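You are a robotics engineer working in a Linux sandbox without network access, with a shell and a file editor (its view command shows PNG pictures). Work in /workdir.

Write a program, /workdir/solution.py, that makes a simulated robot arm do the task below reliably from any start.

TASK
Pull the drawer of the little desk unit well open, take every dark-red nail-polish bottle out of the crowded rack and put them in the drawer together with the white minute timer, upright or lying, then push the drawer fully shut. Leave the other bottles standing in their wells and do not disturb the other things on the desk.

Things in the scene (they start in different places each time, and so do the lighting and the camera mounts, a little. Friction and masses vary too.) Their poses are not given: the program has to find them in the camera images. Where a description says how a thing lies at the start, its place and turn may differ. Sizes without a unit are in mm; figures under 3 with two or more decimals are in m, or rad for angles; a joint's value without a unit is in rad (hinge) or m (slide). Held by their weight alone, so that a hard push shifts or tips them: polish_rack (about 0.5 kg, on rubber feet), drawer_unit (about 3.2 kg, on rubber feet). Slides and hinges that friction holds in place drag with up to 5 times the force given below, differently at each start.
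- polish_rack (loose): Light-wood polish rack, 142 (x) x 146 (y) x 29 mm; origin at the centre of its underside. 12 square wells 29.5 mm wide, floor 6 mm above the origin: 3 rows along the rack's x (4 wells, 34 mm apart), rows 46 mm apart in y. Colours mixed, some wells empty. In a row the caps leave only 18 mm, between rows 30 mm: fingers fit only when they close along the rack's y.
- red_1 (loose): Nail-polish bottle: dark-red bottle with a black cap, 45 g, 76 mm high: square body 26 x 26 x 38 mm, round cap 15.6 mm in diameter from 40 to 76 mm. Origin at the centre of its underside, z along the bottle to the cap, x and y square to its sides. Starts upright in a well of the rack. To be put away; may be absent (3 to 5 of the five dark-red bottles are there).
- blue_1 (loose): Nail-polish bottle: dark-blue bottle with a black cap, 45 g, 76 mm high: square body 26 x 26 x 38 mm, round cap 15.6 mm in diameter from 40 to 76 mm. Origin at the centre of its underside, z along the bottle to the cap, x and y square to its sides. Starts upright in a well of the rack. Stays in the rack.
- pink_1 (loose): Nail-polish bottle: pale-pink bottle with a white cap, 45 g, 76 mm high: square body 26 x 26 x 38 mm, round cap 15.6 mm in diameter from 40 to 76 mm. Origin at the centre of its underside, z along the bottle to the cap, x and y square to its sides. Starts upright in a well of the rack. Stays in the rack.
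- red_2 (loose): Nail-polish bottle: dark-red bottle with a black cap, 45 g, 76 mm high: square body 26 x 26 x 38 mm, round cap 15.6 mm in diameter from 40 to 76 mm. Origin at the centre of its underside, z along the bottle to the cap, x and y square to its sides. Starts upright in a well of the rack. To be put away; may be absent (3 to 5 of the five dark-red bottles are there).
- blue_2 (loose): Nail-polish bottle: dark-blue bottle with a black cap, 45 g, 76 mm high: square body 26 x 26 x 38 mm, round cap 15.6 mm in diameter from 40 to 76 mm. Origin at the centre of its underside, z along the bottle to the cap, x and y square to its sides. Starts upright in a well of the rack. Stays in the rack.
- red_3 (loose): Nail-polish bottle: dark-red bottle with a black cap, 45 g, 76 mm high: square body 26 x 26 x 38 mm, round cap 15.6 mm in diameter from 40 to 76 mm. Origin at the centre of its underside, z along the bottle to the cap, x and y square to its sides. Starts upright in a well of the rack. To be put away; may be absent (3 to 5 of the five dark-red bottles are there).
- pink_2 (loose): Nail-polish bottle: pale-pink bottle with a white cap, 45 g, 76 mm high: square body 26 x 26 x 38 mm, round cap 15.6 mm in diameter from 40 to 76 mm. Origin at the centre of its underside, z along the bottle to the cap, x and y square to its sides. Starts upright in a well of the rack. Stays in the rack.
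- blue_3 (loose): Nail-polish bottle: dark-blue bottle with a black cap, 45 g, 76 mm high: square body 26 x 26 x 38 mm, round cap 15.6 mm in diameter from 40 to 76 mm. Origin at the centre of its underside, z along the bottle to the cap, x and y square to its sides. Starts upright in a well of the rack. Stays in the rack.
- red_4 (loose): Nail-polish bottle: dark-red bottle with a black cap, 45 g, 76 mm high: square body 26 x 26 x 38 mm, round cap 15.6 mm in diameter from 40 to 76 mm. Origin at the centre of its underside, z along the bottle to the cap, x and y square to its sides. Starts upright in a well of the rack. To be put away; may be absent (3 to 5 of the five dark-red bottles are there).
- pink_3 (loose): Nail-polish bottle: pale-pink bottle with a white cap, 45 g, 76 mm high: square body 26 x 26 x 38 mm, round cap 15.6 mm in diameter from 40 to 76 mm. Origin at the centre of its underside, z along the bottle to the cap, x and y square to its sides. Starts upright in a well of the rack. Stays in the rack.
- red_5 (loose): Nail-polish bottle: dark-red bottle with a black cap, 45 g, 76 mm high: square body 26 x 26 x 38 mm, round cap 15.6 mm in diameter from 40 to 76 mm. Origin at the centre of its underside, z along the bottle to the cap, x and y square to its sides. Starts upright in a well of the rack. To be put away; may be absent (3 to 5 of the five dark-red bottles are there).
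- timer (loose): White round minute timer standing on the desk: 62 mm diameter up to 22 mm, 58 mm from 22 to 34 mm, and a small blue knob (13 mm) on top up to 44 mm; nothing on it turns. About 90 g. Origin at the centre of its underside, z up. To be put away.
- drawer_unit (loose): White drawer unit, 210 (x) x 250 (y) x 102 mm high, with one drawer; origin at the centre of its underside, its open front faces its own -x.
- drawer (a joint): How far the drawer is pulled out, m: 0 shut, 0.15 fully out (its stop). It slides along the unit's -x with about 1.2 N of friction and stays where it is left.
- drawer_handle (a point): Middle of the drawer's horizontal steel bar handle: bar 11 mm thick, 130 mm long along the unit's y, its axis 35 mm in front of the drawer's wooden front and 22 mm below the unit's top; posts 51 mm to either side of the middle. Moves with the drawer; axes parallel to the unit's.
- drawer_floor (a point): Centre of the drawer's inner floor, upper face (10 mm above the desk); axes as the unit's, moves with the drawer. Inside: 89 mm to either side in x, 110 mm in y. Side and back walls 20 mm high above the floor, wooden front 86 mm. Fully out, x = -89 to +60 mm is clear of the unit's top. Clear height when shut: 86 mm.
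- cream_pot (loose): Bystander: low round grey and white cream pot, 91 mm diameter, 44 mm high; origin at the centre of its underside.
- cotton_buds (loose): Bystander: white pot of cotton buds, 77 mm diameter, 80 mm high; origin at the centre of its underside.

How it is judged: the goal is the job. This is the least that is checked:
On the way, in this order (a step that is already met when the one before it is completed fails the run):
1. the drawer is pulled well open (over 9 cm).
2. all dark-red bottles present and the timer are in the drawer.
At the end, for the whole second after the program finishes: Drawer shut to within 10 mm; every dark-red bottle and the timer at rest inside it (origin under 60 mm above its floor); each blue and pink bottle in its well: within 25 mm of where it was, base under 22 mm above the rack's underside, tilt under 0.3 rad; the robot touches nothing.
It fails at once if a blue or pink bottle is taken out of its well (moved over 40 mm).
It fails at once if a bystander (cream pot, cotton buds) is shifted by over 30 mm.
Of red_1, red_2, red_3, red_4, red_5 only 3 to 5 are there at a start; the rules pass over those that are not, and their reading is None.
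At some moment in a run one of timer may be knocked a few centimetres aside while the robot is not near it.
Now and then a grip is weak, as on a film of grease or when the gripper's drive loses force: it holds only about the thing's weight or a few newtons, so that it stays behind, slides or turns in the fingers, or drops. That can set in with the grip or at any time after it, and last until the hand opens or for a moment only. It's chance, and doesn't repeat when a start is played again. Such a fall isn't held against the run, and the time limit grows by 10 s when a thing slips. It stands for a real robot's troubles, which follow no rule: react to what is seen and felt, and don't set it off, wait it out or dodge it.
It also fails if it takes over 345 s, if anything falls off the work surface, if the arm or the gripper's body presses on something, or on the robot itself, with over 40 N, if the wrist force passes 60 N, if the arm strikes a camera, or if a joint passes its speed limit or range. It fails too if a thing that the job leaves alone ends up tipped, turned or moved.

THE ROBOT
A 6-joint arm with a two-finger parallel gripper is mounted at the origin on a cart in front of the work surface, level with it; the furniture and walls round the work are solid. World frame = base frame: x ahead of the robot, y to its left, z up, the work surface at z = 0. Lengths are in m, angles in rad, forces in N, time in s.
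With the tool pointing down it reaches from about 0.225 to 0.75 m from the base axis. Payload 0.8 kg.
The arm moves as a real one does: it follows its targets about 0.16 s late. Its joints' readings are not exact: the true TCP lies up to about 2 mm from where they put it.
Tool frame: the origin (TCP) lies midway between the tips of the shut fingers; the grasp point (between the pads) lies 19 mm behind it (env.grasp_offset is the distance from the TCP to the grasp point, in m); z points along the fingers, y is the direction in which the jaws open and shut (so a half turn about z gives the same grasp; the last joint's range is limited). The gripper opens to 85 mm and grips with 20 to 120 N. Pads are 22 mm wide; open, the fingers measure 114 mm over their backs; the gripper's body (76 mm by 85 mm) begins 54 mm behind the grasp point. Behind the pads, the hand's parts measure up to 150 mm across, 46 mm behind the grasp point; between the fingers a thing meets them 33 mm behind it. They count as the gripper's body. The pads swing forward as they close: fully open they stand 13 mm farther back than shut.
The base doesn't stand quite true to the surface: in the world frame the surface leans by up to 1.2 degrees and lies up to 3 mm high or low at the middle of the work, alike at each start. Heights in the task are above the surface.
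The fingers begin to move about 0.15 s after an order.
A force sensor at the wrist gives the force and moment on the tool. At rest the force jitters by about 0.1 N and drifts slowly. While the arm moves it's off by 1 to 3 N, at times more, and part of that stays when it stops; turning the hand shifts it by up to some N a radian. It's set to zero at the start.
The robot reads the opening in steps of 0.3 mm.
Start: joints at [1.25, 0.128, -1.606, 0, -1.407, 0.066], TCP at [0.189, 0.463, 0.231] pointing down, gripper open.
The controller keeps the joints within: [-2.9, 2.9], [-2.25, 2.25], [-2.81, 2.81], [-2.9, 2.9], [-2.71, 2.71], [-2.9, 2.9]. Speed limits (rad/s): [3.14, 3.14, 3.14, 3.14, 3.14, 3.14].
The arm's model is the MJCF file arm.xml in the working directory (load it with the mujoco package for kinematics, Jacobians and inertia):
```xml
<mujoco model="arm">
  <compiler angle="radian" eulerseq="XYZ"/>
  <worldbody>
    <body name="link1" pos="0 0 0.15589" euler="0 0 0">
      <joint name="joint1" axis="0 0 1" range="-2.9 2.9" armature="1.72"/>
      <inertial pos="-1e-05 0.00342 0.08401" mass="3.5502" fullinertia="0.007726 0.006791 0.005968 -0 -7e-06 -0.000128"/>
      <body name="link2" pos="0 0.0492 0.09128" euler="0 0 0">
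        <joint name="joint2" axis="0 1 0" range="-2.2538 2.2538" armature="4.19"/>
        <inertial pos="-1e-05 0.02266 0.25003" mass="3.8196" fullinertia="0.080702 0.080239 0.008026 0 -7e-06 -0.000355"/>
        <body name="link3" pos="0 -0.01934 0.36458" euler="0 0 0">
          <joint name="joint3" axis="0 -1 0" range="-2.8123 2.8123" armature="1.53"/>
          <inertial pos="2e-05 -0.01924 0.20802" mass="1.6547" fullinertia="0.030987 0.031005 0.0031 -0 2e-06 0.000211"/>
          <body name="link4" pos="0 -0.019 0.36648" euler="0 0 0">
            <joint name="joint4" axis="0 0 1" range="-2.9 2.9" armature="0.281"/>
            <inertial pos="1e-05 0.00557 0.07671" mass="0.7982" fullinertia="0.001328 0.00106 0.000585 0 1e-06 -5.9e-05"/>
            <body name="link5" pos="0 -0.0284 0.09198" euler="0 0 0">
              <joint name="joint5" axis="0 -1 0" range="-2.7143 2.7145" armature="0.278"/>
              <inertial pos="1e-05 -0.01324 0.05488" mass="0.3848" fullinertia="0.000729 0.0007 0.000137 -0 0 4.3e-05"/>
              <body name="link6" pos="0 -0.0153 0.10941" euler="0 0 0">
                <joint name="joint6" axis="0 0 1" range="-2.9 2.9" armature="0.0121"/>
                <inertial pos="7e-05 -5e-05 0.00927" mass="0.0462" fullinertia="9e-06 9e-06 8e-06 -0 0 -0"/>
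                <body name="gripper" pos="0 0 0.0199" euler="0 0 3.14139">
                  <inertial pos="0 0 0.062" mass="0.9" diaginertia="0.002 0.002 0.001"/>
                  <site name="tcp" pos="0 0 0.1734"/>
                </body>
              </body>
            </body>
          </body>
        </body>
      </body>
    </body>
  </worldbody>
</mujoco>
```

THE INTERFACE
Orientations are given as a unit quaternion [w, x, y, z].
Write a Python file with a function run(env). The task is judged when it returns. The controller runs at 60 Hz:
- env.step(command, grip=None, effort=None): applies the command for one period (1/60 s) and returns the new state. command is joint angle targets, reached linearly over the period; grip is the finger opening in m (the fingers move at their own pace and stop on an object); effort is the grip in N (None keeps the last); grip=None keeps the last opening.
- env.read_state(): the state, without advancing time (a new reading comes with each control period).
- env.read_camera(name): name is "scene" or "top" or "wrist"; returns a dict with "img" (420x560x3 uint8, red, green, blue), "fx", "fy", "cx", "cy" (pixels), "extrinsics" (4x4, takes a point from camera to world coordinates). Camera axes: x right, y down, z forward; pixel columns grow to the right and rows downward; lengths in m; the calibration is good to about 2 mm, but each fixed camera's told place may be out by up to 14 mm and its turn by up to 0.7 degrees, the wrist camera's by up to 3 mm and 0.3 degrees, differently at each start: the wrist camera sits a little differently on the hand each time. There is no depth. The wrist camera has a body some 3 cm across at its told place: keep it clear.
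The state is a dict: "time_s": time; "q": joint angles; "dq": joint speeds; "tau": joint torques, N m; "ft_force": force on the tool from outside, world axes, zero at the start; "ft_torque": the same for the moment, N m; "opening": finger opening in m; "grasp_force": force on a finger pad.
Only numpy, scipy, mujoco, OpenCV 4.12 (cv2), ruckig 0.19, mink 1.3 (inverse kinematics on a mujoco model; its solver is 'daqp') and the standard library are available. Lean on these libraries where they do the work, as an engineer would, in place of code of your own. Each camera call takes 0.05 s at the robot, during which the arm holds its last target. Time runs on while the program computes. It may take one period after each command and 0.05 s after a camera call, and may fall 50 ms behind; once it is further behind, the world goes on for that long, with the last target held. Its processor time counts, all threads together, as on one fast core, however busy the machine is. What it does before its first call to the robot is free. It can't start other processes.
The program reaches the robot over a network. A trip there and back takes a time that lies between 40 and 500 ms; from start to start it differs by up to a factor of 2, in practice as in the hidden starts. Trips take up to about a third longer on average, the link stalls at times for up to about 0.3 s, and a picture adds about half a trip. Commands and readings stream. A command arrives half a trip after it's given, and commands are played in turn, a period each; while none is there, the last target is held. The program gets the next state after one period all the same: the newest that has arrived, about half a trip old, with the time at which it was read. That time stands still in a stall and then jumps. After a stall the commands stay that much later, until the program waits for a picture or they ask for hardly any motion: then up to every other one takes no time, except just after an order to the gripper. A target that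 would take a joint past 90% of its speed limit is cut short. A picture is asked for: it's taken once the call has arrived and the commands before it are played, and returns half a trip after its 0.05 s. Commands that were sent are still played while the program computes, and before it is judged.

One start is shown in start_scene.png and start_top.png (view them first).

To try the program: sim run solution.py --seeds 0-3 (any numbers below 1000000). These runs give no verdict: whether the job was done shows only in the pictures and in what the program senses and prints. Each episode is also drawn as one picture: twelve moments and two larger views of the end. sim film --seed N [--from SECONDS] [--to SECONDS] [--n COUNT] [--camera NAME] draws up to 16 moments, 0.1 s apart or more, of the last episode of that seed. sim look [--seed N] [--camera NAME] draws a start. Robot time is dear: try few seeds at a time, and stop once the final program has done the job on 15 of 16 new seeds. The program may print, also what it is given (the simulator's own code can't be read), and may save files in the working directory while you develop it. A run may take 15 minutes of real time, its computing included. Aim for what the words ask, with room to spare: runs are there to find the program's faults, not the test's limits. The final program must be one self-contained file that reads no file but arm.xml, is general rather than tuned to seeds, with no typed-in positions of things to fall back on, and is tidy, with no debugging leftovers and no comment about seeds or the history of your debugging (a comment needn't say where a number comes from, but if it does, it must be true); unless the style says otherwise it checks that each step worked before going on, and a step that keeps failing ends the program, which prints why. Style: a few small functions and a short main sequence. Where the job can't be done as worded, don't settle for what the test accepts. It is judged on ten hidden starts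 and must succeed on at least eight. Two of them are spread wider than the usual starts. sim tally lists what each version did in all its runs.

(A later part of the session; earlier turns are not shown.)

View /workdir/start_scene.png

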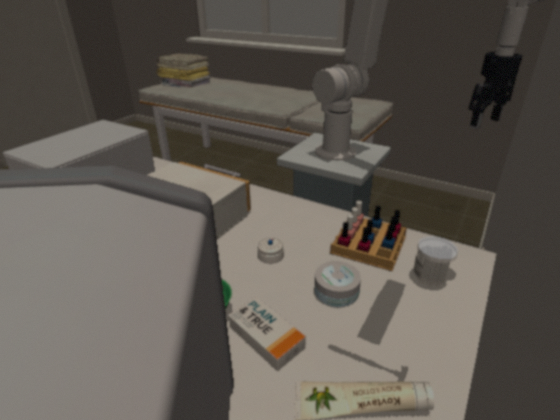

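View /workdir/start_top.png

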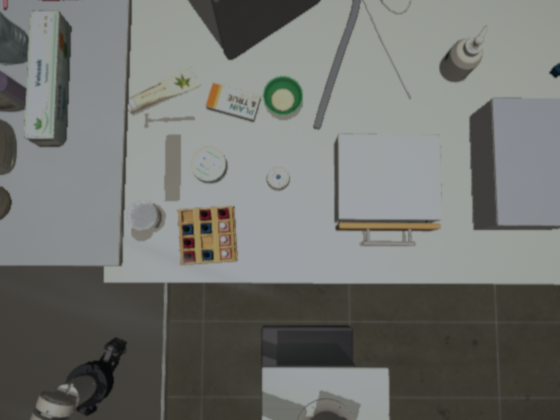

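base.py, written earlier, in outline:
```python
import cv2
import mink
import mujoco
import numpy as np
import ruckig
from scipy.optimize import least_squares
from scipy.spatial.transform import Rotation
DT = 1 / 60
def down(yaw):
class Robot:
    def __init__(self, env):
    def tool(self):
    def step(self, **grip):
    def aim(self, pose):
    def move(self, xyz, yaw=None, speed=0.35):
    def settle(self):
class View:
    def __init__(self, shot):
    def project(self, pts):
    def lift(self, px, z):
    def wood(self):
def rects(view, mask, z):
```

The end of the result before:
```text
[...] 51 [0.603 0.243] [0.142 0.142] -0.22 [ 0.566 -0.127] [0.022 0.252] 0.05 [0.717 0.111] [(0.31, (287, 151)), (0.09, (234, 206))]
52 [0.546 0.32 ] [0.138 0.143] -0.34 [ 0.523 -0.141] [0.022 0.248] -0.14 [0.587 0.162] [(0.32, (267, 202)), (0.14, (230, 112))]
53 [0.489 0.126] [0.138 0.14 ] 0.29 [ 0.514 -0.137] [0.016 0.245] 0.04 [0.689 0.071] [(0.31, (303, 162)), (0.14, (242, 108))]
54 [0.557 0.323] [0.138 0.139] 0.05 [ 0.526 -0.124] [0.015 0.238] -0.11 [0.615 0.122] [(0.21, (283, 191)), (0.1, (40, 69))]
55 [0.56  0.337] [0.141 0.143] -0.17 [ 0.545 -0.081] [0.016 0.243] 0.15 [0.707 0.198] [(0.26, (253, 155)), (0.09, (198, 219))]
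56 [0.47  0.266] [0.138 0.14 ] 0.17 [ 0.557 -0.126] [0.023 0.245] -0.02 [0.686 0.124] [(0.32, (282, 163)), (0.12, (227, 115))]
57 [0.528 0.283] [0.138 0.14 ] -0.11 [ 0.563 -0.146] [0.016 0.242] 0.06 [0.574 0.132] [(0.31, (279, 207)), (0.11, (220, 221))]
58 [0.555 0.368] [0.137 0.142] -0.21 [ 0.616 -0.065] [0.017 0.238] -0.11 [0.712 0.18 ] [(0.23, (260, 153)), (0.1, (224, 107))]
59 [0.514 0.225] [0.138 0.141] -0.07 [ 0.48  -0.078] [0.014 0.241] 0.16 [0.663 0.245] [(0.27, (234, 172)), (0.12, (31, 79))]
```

```bash
cd /workdir; cat base.py > probe1.py; cat >> probe1.py <<'E'
import pickle
def run(env):
    np.set_printoptions(precision=4,suppress=True)
    r=Robot(env); shots={}
    def snap(n,cam='wrist'):
        c=env.read_camera(cam); c=dict(c); c['tool']=r.tool(); c['cmd']=r.pose.copy(); c['open']=r.state['opening']; shots[n]=c
        print(n,r.state['time_s'],r.tool()[:3,3]-r.pose[:3],r.state['q']-r.target.q)
        return View(c)
    rack,front,timer,_=coarse(snap('top','top'))
    def look(p,yaw,n,z=0.18):
        r.move(np.r_[p[:2],z]-down(yaw)@[0.035,0.02,0],yaw); r.settle(); snap(n)
    r.move([0.33,0.3,0.18])
    look(rack[0],rack[2]+np.pi/2,'r90');look(rack[0],rack[2],'r0');look(rack[0],rack[2]-np.pi/2,'r-90')
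    look(timer,0,'t0',0.15);look(timer,0,'t1',0.11)
    r.move(np.r_[r.pose[:2],.18])
    look(front[0],front[2],'f0',0.22);look(front[0],front[2]+np.pi/2,'f90',0.22)
    r.step(grip=0.0)
    for i in range(120): r.step()
    snap('shut')
    shots['log']=np.array(r.log)
    pickle.dump(shots,open('data/p1_%d.pkl'%(rack[0][1]*1000),'wb'))
E
sim run probe1.py --seeds 20; sim run probe1.py --seeds 15;sim run probe1.py --seeds 23; ls data
```

```text
seed 20: ran (25.25 s)
  peaks (forces smoothed over 0.04 s; joint_speed as a share of its limit): {'wrist_N': 1.51, 'joint_speed': 0.53}
  printed:
    top 0.0 [0. 0. 0.] [0. 0. 0. 0. 0. 0.]
    r90 3.175 [-0.0004  0.0004  0.0001] [ 0.0012 -0.0008 -0.0008 -0.0003  0.0004  0.0004]
    r0 6.1333 [ 0.0001 -0.0002  0.    ] [-0.0006 -0.0001 -0.      0.0001 -0.     -0.0006]
    r-90 9.125 [-0.0002  0.0002  0.    ] [ 0.0005 -0.0002 -0.0001  0.0001 -0.     -0.0004]
    t0 12.1333 [-0.0001  0.0001  0.0001] [ 0.0003 -0.0003 -0.0002 -0.0001  0.      0.0003]
    t1 13.9667 [ 0.0002 -0.      0.0005] [-0.     -0.0003  0.0007 -0.0001 -0.0005 -0.    ]
    f0 17.575 [0.0002 0.0008 0.    ] [ 0.0013 -0.0005 -0.0005  0.0003  0.0002  0.0001]
    f90 20.5 [-0.  0.  0.] [ 0.0001 -0.0002 -0.0001 -0.0001 -0.      0.0005]
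    shut 23.1417 [-0.     -0.0001 -0.    ] [-0.0001  0.     -0.     -0.0001 -0.     -0.0001]
seed 20 drawn, picture: /workdir/pics/film_2_20.png
1 run
seed 15: ran (26.11 s)
  peaks (forces smoothed over 0.04 s; joint_speed as a share of its limit): {'wrist_N': 1.18, 'joint_speed': 0.48}
  printed:
    top 0.0 [0. 0. 0.] [0. 0. 0. 0. 0. 0.]
    r90 3.3 [-0.0006  0.001   0.0003] [ 0.0021 -0.0017 -0.0016  0.      0.0004  0.0005]
    r0 6.4083 [ 0.0001 -0.0003  0.    ] [-0.0006 -0.0001 -0.      0.      0.     -0.0005]
    r-90 9.7333 [-0.0001  0.0003  0.0001] [ 0.0005 -0.0002 -0.0002  0.      0.     -0.0004]
    t0 13.0583 [-0.0001  0.0001  0.0001] [ 0.0002 -0.0002 -0.0001 -0.     -0.0004  0.0007]
    t1 14.9583 [ 0.0002 -0.      0.0005] [-0.0001 -0.0003  0.0008  0.     -0.0006 -0.    ]
    f0 18.275 [ 0.0004  0.0006 -0.0002] [ 0.0015  0.0006  0.0002 -0.0005  0.0002  0.0004]
    f90 21.3333 [-0.0002  0.0001  0.    ] [ 0.0001 -0.0005 -0.0005  0.     -0.      0.0006]
    shut 23.975 [-0.     -0.0001 -0.    ] [-0.0001 -0.     -0.      0.      0.     -0.    ]
seed 15 drawn, picture: /workdir/pics/film_3_15.png
1 run
seed 23: ran (24.49 s)
  peaks (forces smoothed over 0.04 s; joint_speed as a share of its limit): {'wrist_N': 1.16, 'joint_speed': 0.55}
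  printed:
    top 0.0 [0. 0. 0.] [0. 0. 0. 0. 0. 0.]
    r90 3.0417 [-0.0006  0.0003  0.0003] [ 0.001  -0.0016 -0.0014  0.0001  0.0005  0.0003]
    r0 5.9667 [ 0.0002 -0.0003  0.    ] [-0.0005 -0.0001 -0.0001 -0.0001 -0.     -0.0005]
    r-90 9.0 [-0.0002  0.0002  0.    ] [ 0.0005 -0.0002 -0.0002 -0.      0.     -0.0005]
    t0 12.0667 [0.     0.0002 0.    ] [ 0.0004  0.0003  0.0004 -0.0001 -0.0003  0.0006]
    t1 13.9833 [ 0.0002 -0.      0.0005] [-0.     -0.0004  0.0006 -0.     -0.0006  0.    ]
    f0 17.075 [ 0.0003  0.0008 -0.0002] [0.0015 0.0006 0.0001 0.0002 0.0002 0.0003]
    f90 19.975 [-0.0001  0.0001  0.    ] [ 0.0001 -0.0004 -0.0005  0.     -0.      0.0004]
    shut 22.525 [-0.     -0.0001  0.    ] [-0.0001  0.      0.     -0.0001  0.     -0.    ]
seed 23 drawn, picture: /workdir/pics/film_4_23.png
1 run
p0.pkl
p1_137.pkl
p1_245.pkl
p1_338.pkl
```

```bash
cd /workdir; python3 -c "
import cv2,numpy as np,pickle,glob
np.set_printoptions(precision=4,suppress=True)
for k,f in enumerate(sorted(glob.glob('data/p1_*'))):
  d=pickle.load(open(f,'rb'));d.pop('log')
  a=[v['img'][...,::-1] for v in d.values()]
  for n in ['r0','t1','f90']: v=d[n];print(v['fx'],v['cx'],v['cy'],(np.linalg.inv(v['tool'])@v['extrinsics'])[:3,2:].T.ravel())
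  print(d['top']['extrinsics'][:3,2:].T.ravel(),d['top']['fx'])
  cv2.imwrite(f'pics/m{k}.png',np.vstack([np.hstack(a[i*3:i*3+3]) for i in range(3)]))
"
```

View /workdir/pics/m0.png

View /workdir/pics/m1.png

View /workdir/pics/m2.png

View /workdir/pics/film_4_23.png

```text
366.1816659819987 271.0630249406431 198.4812412170632 [-0.3179  0.0006  0.9481  0.0815  0.0193 -0.1416]
366.1816659819987 271.0630249406431 198.4812412170632 [-0.3181  0.0005  0.9481  0.0816  0.0196 -0.1413]
366.1816659819987 271.0630249406431 198.4812412170632 [-0.3179  0.0007  0.9481  0.0816  0.0196 -0.1416]
[ 0.1384  0.0112 -0.9903  0.379   0.1192  1.3746] 540.9243736455802
366.1816659819987 271.0630249406431 198.4812412170632 [-0.3179  0.0005  0.9481  0.0815  0.0193 -0.1416]
366.1816659819987 271.0630249406431 198.4812412170632 [-0.318   0.0005  0.9481  0.0816  0.0196 -0.1414]
366.1816659819987 271.0630249406431 198.4812412170632 [-0.3179  0.0006  0.9481  0.0817  0.0195 -0.1416]
[ 0.1169 -0.0356 -0.9925  0.4009  0.1424  1.4044] 540.9243736455802
366.1816659819987 271.0630249406431 198.4812412170632 [-0.3179  0.0005  0.9481  0.0815  0.0193 -0.1416]
366.1816659819987 271.0630249406431 198.4812412170632 [-0.3182  0.0006  0.948   0.0816  0.0195 -0.1413]
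366.1816659819987 271.0630249406431 198.4812412170632 [-0.3179  0.0007  0.9481  0.0817  0.0196 -0.1416]
[ 0.1332 -0.0276 -0.9907  0.3764  0.1315  1.401 ] 540.9243736455802
```

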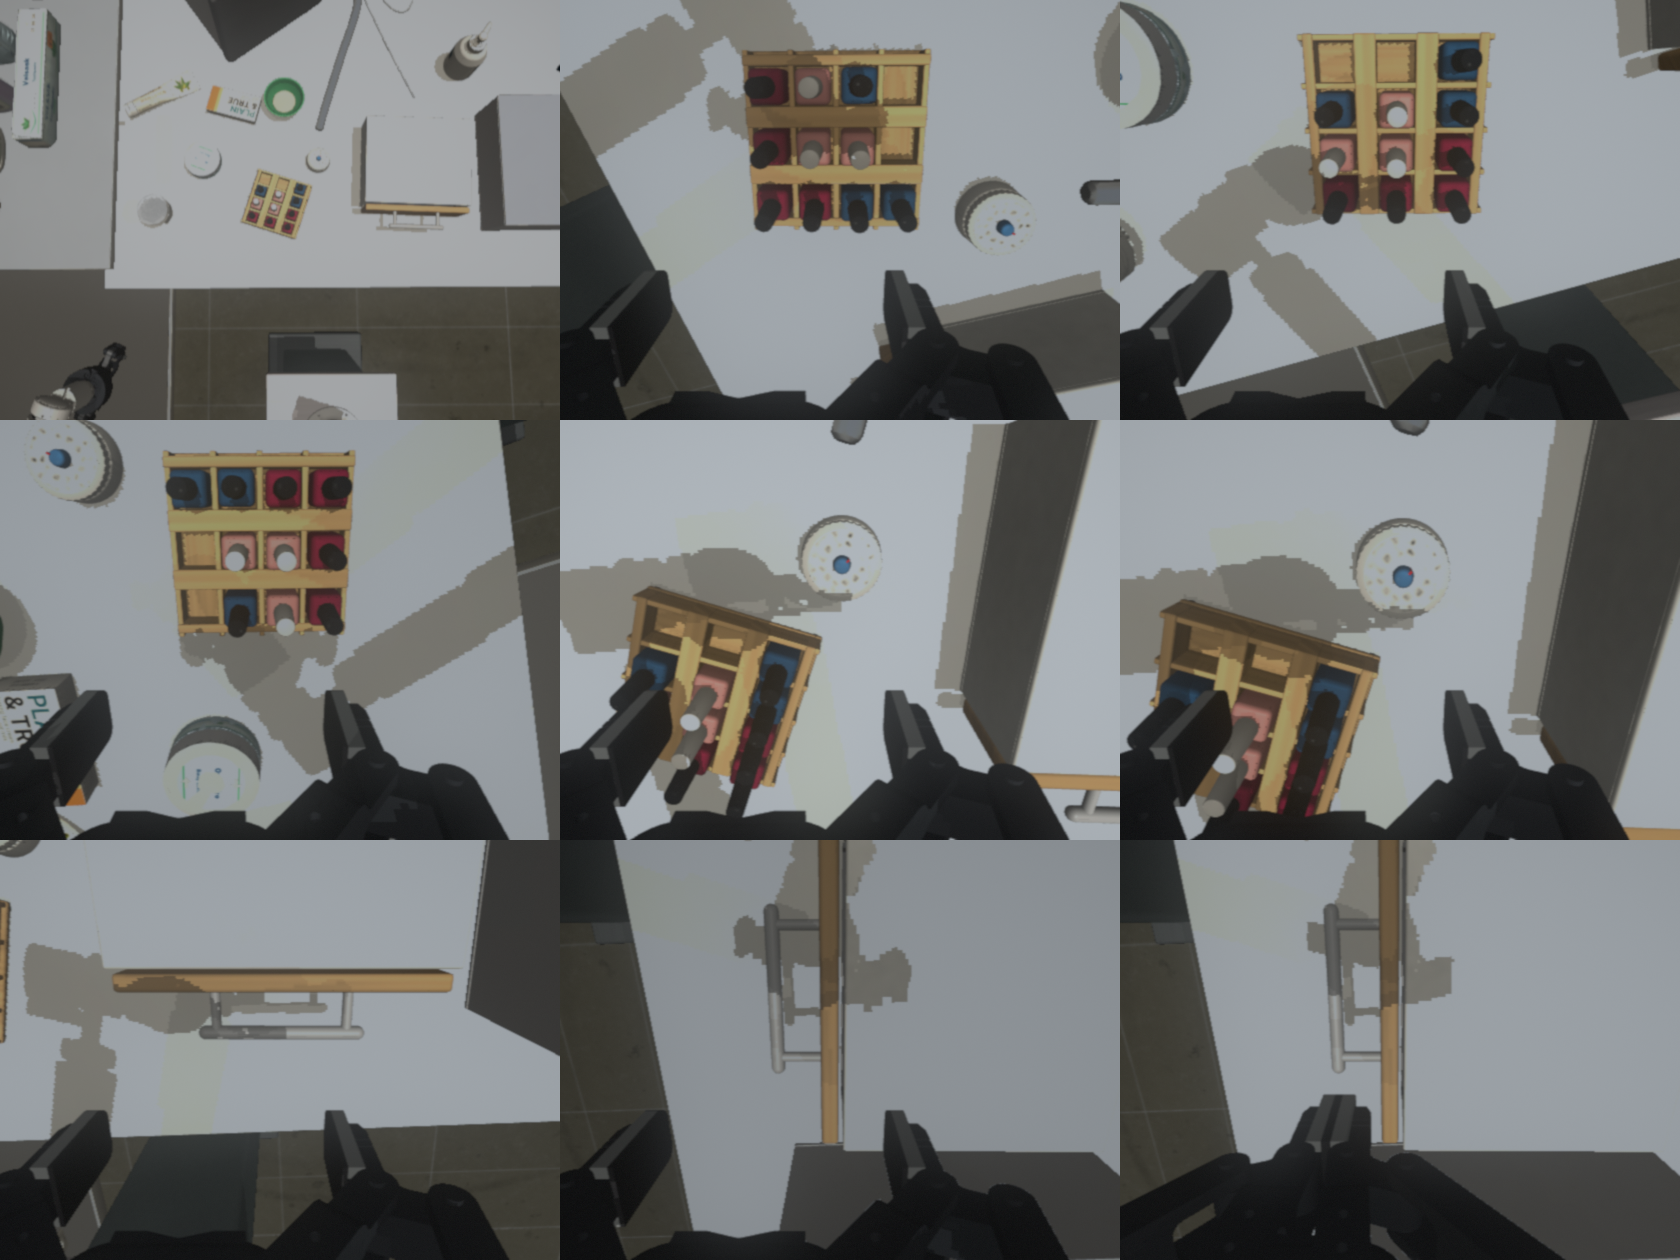

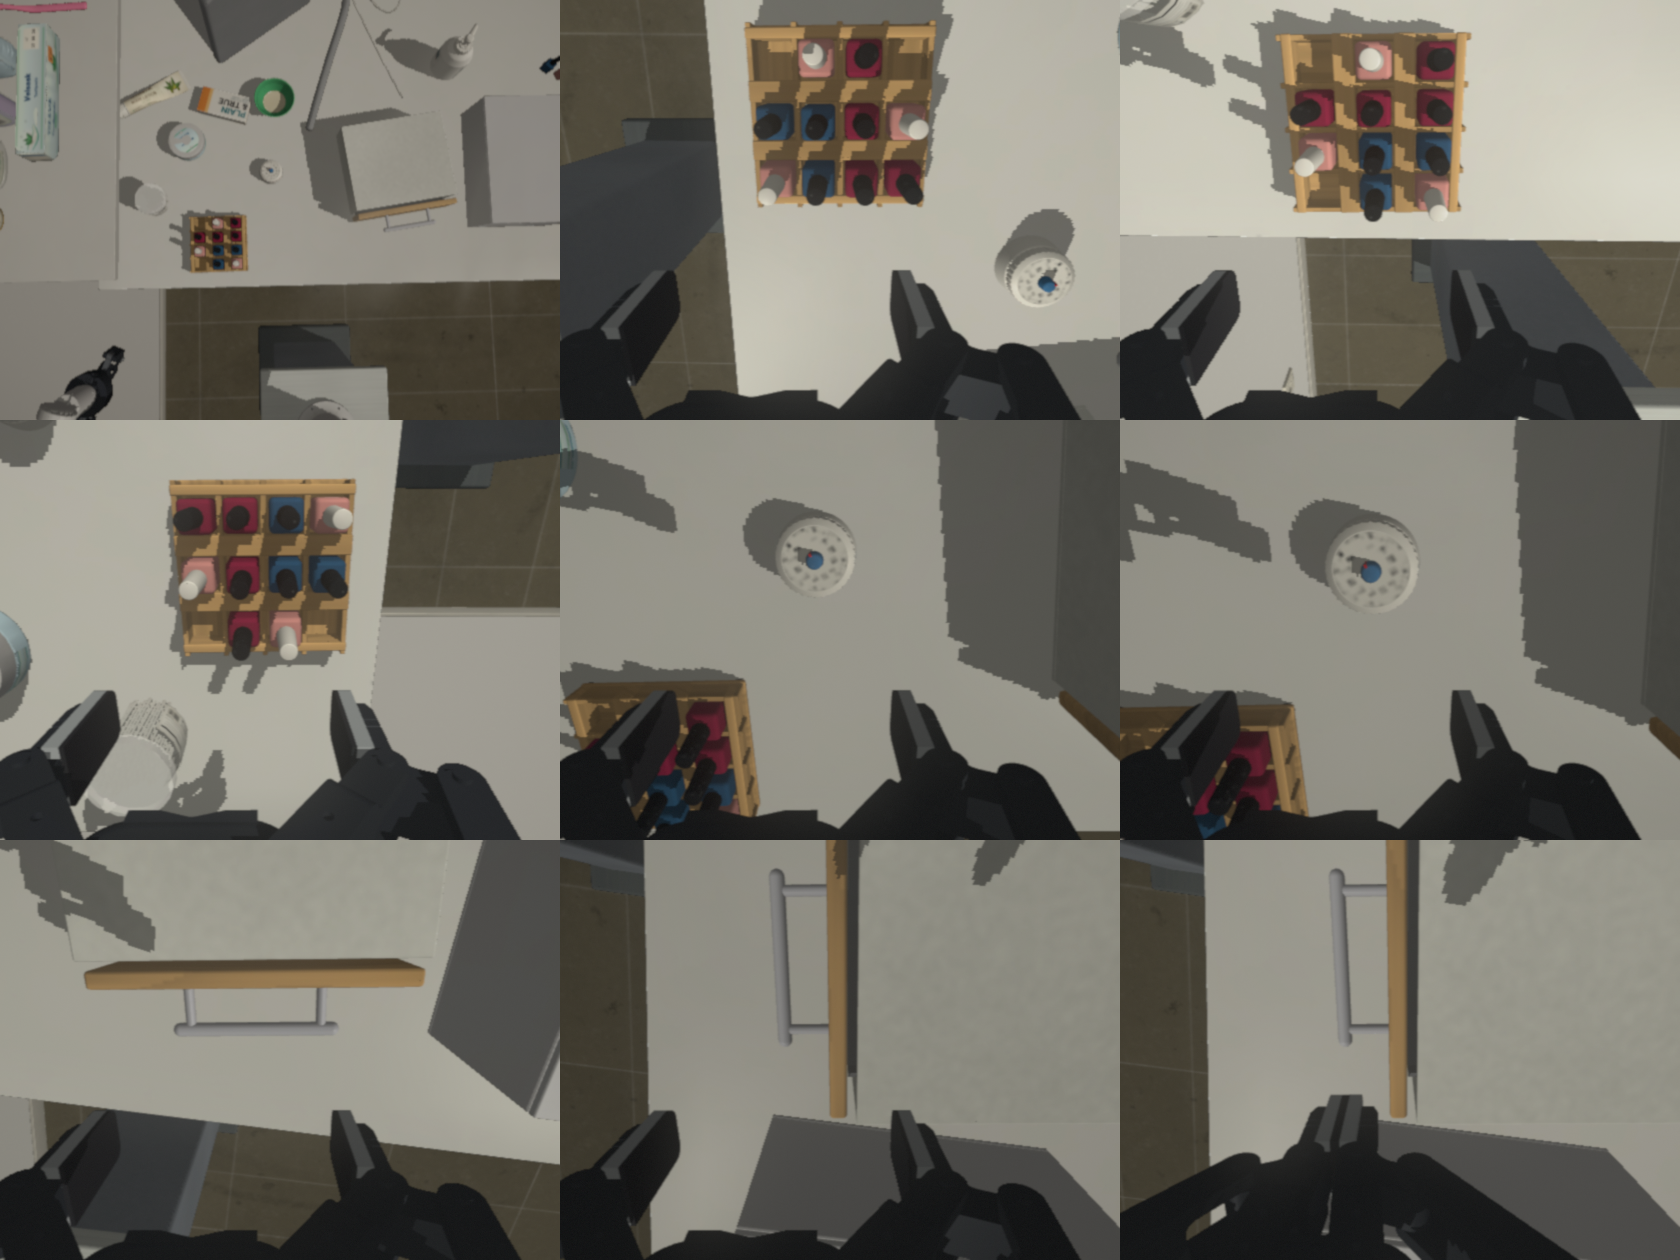

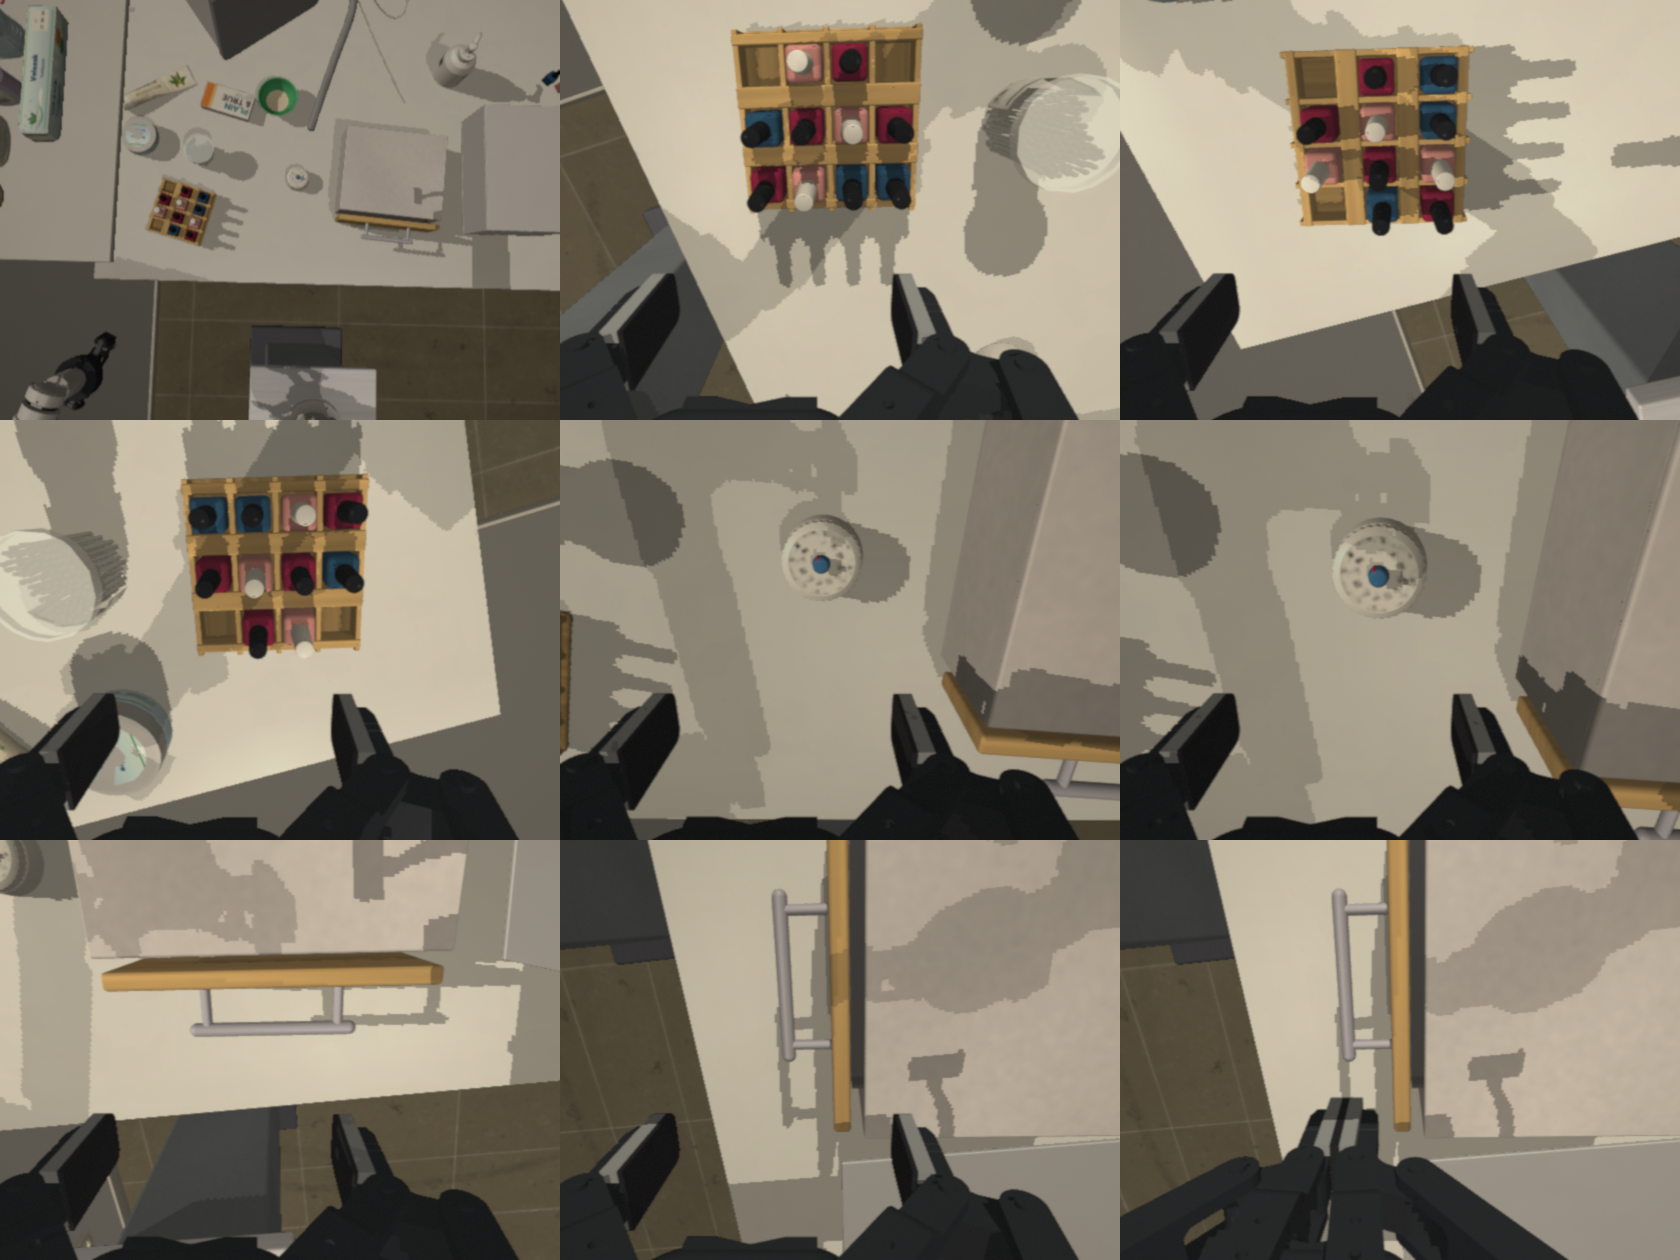

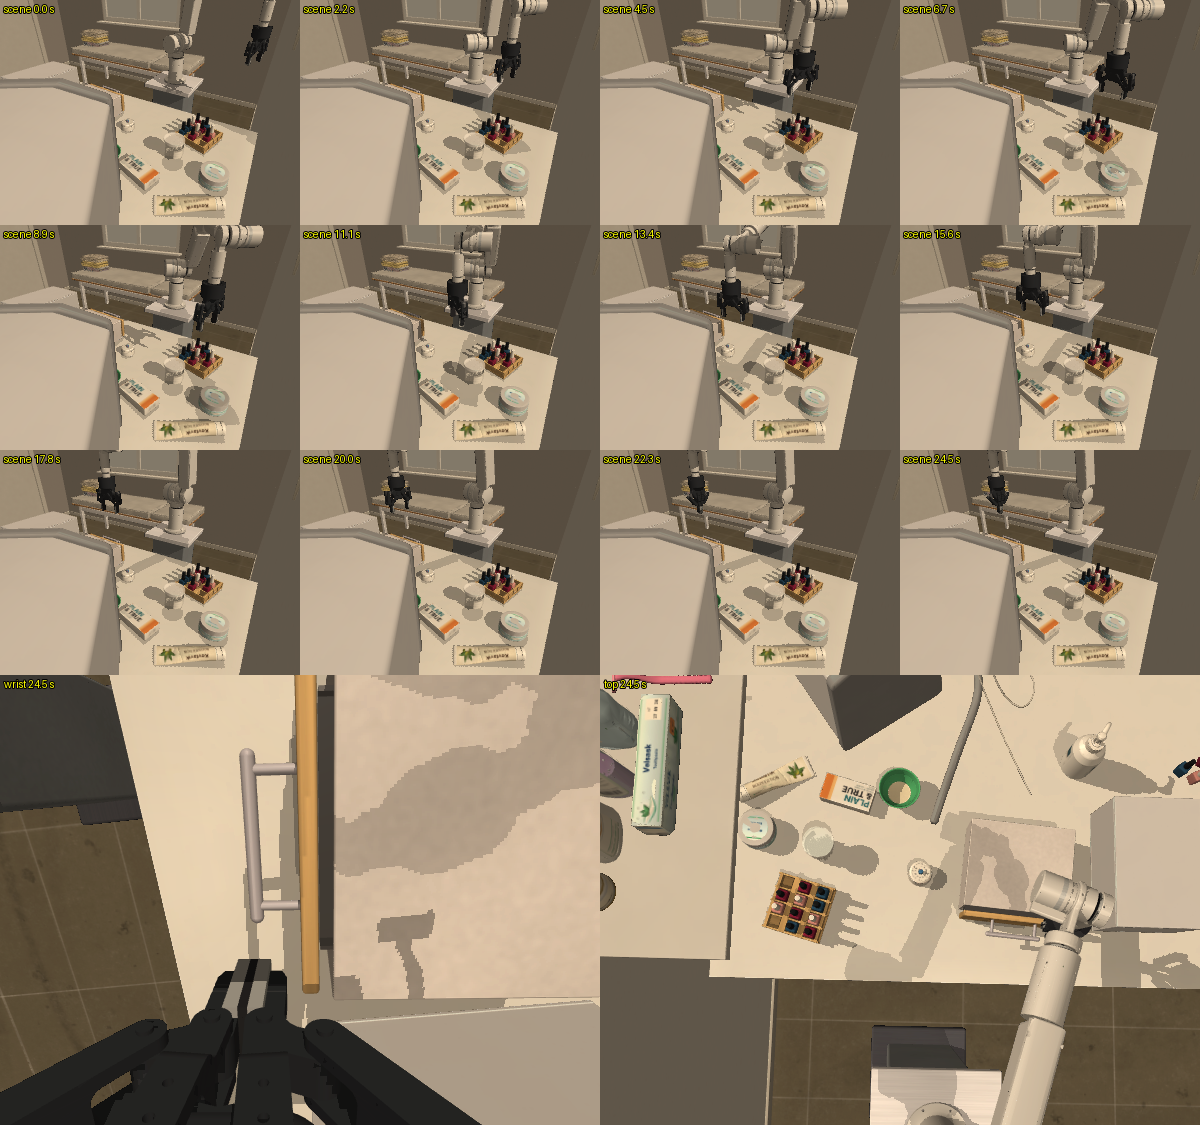

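```bash
cd /workdir; cat > t1.py <<'E'
from base import *
import pickle,glob
np.set_printoptions(precision=4,suppress=True)
rows=[]
def ortho(v,c,yaw,z,n=400,res=0.0005):
    g=(np.mgrid[:n,:n].transpose(1,2,0)-n/2)*-res
    R=down(yaw)[:2,:2]*[1,-1]
    p=v.project(np.dstack([g@R.T+c,np.full((n,n),z)])).astype(np.float32)
    return cv2.remap(v.img,p,None,cv2.INTER_CUBIC)
for f in sorted(glob.glob('data/p1_*')):
    d=pickle.load(open(f,'rb'));print(f);A=[];b=[];row=[]
    for n in ['r90','r0','r-90']:
        v=View(d[n]); m=cv2.morphologyEx((v.wood()&(v.s>.33)).astype(np.uint8),cv2.MORPH_CLOSE,np.ones((7,7)))
        r=min(rects(v,m,0.029),key=lambda r:np.abs(r[1]-[.142,.146]).sum());print(n,r)
        A.append(np.c_[np.eye(2),d[n]['tool'][:2,:2]]);b.append(r[0])
        row.append(ortho(v,r[0],r[2],.029))
    x=np.linalg.lstsq(np.vstack(A),np.hstack(b),rcond=None)[0];print(x,np.vstack(A)@x-np.hstack(b))
    for n in ['r90','r-90','t0','t1']:
        v=View(d[n]);m=((v.h>185)&(v.h<235)&(v.s>.3)&(v.v>.35)).astype(np.uint8)
        k,l,st,ce=cv2.connectedComponentsWithStats(m)
        t=coarse(View(d['top']))[2]
        for s,c in zip(st[1:],ce[1:]):
            p=v.lift(c,.041)
            if np.linalg.norm(p-t)<.05 and s[4]>30:print(n,p,s[4])
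    for n in ['f0','f90']:
        v=View(d[n]);m=(v.wood()&(v.s>.33)).astype(np.uint8)
        r=min(rects(v,m,0.096),key=lambda r:np.abs(r[1]-[.02,.25]).sum());print(n,r,r[0]-r[1][0]/2*np.array([np.cos(r[2]),np.sin(r[2])]))
        row.append(ortho(v,r[0],r[2],.096,res=.0007))
    rows.append(np.hstack(row))
    L=d['log'];print(L[-120::8][:,[0,-2,-1]].T)
cv2.imwrite('pics/m0.png',np.vstack(rows)[...,::-1])
E
python3 t1.py
```

View /workdir/pics/m0.png

```text
data/p1_137.pkl
r90 (array([0.5694, 0.1303]), array([0.1409, 0.1441]), np.float64(-0.30860457711534656))
r0 (array([0.5725, 0.1322]), array([0.1406, 0.1439]), np.float64(-0.3059225075815277))
r-90 (array([0.575 , 0.1295]), array([0.1409, 0.1449]), np.float64(-0.30872255515163705))
[ 0.5722  0.1298 -0.0004 -0.0026] [ 0.0001 -0.0002  0.0001  0.0002 -0.0002 -0.0001]
r90 [0.6837 0.0222 0.041 ] 125
r-90 [0.6894 0.0221 0.041 ] 189
t0 [0.6823 0.0257 0.041 ] 166
t1 [0.6822 0.0258 0.041 ] 239
f0 (array([ 0.5466, -0.2039]), array([0.0153, 0.2468]), np.float64(-0.03776575478619566)) [ 0.5389 -0.2037]
f90 (array([ 0.5421, -0.2168]), array([0.0127, 0.2279]), np.float64(-0.036069587487924194)) [ 0.5358 -0.2166]
[[22.0083 22.0917 22.2833 22.425  22.5583 22.6833 22.825  22.9333 23.1
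  23.225  23.325  23.4917 23.6083 23.7417 23.8167]
 [ 0.0853  0.0853  0.0853  0.0853  0.085   0.0686  0.0478  0.0308  0.0047
   0.      0.      0.      0.      0.      0.    ]
 [ 0.      0.      0.      0.      0.      0.      0.      0.      0.
   0.      0.      0.      0.      0.      0.    ]]
data/p1_245.pkl
r90 (array([0.4712, 0.2591]), array([0.1393, 0.1419]), np.float64(0.03124160308496299))
r0 (array([0.4711, 0.2591]), array([0.1391, 0.1423]), np.float64(0.029012555977918082))
r-90 (array([0.4712, 0.2589]), array([0.1394, 0.1426]), np.float64(0.030923848435619107))
[ 0.4711  0.259   0.0001 -0.    ] [-0.0001 -0.      0.0001 -0.     -0.      0.0001]
r90 [0.6561 0.1232 0.041 ] 179
t0 [0.6531 0.1206 0.041 ] 197
t1 [0.6533 0.1208 0.041 ] 284
f0 (array([ 0.5442, -0.209 ]), array([0.019 , 0.2452]), np.float64(0.158207231729786)) [ 0.5348 -0.2105]
f90 (array([ 0.5448, -0.2302]), array([0.0122, 0.203 ]), np.float64(0.15821262463099342)) [ 0.5388 -0.2312]
[[21.1167 21.275  21.425  21.5583 21.6667 21.825  21.9583 22.0833 22.15
  22.35   22.4917 22.625  22.725  22.875  23.    ]
 [ 0.0853  0.0853  0.0853  0.0853  0.08    0.0577  0.0375  0.0176  0.007
   0.      0.      0.      0.      0.      0.    ]
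 [ 0.      0.      0.      0.      0.      0.      0.      0.      0.
   0.      0.      0.      0.      0.      0.    ]]
data/p1_338.pkl
r90 (array([0.5385, 0.3478]), array([0.1398, 0.1439]), np.float64(-0.2579902684920091))
r0 (array([0.5366, 0.3487]), array([0.1396, 0.1434]), np.float64(-0.2598052127748981))
r-90 (array([0.5373, 0.3501]), array([0.1399, 0.1426]), np.float64(-0.2593211832467762))
[ 0.5379  0.3491 -0.001   0.0008] [-0.0001  0.0001  0.     -0.0002  0.0001  0.0001]
t0 [0.6312 0.05   0.041 ] 207
t1 [0.6313 0.0503 0.041 ] 302
f0 (array([ 0.5199, -0.173 ]), array([0.0223, 0.246 ]), np.float64(-0.0772380631989141)) [ 0.5088 -0.1722]
f90 (array([ 0.516 , -0.1881]), array([0.0134, 0.2165]), np.float64(-0.07321389363374986)) [ 0.5093 -0.1876]
[[20.5167 20.675  20.7917 20.9167 21.075  21.2083 21.3417 21.4    21.5917
  21.7417 21.825  22.0083 22.125  22.275  22.3833]
 [ 0.0853  0.0853  0.0853  0.0853  0.0733  0.0542  0.0334  0.0243  0.
   0.      0.      0.      0.      0.      0.    ]
 [ 0.      0.      0.      0.      0.      0.      0.      0.      0.
   0.      0.      0.      0.      0.      0.    ]]
```

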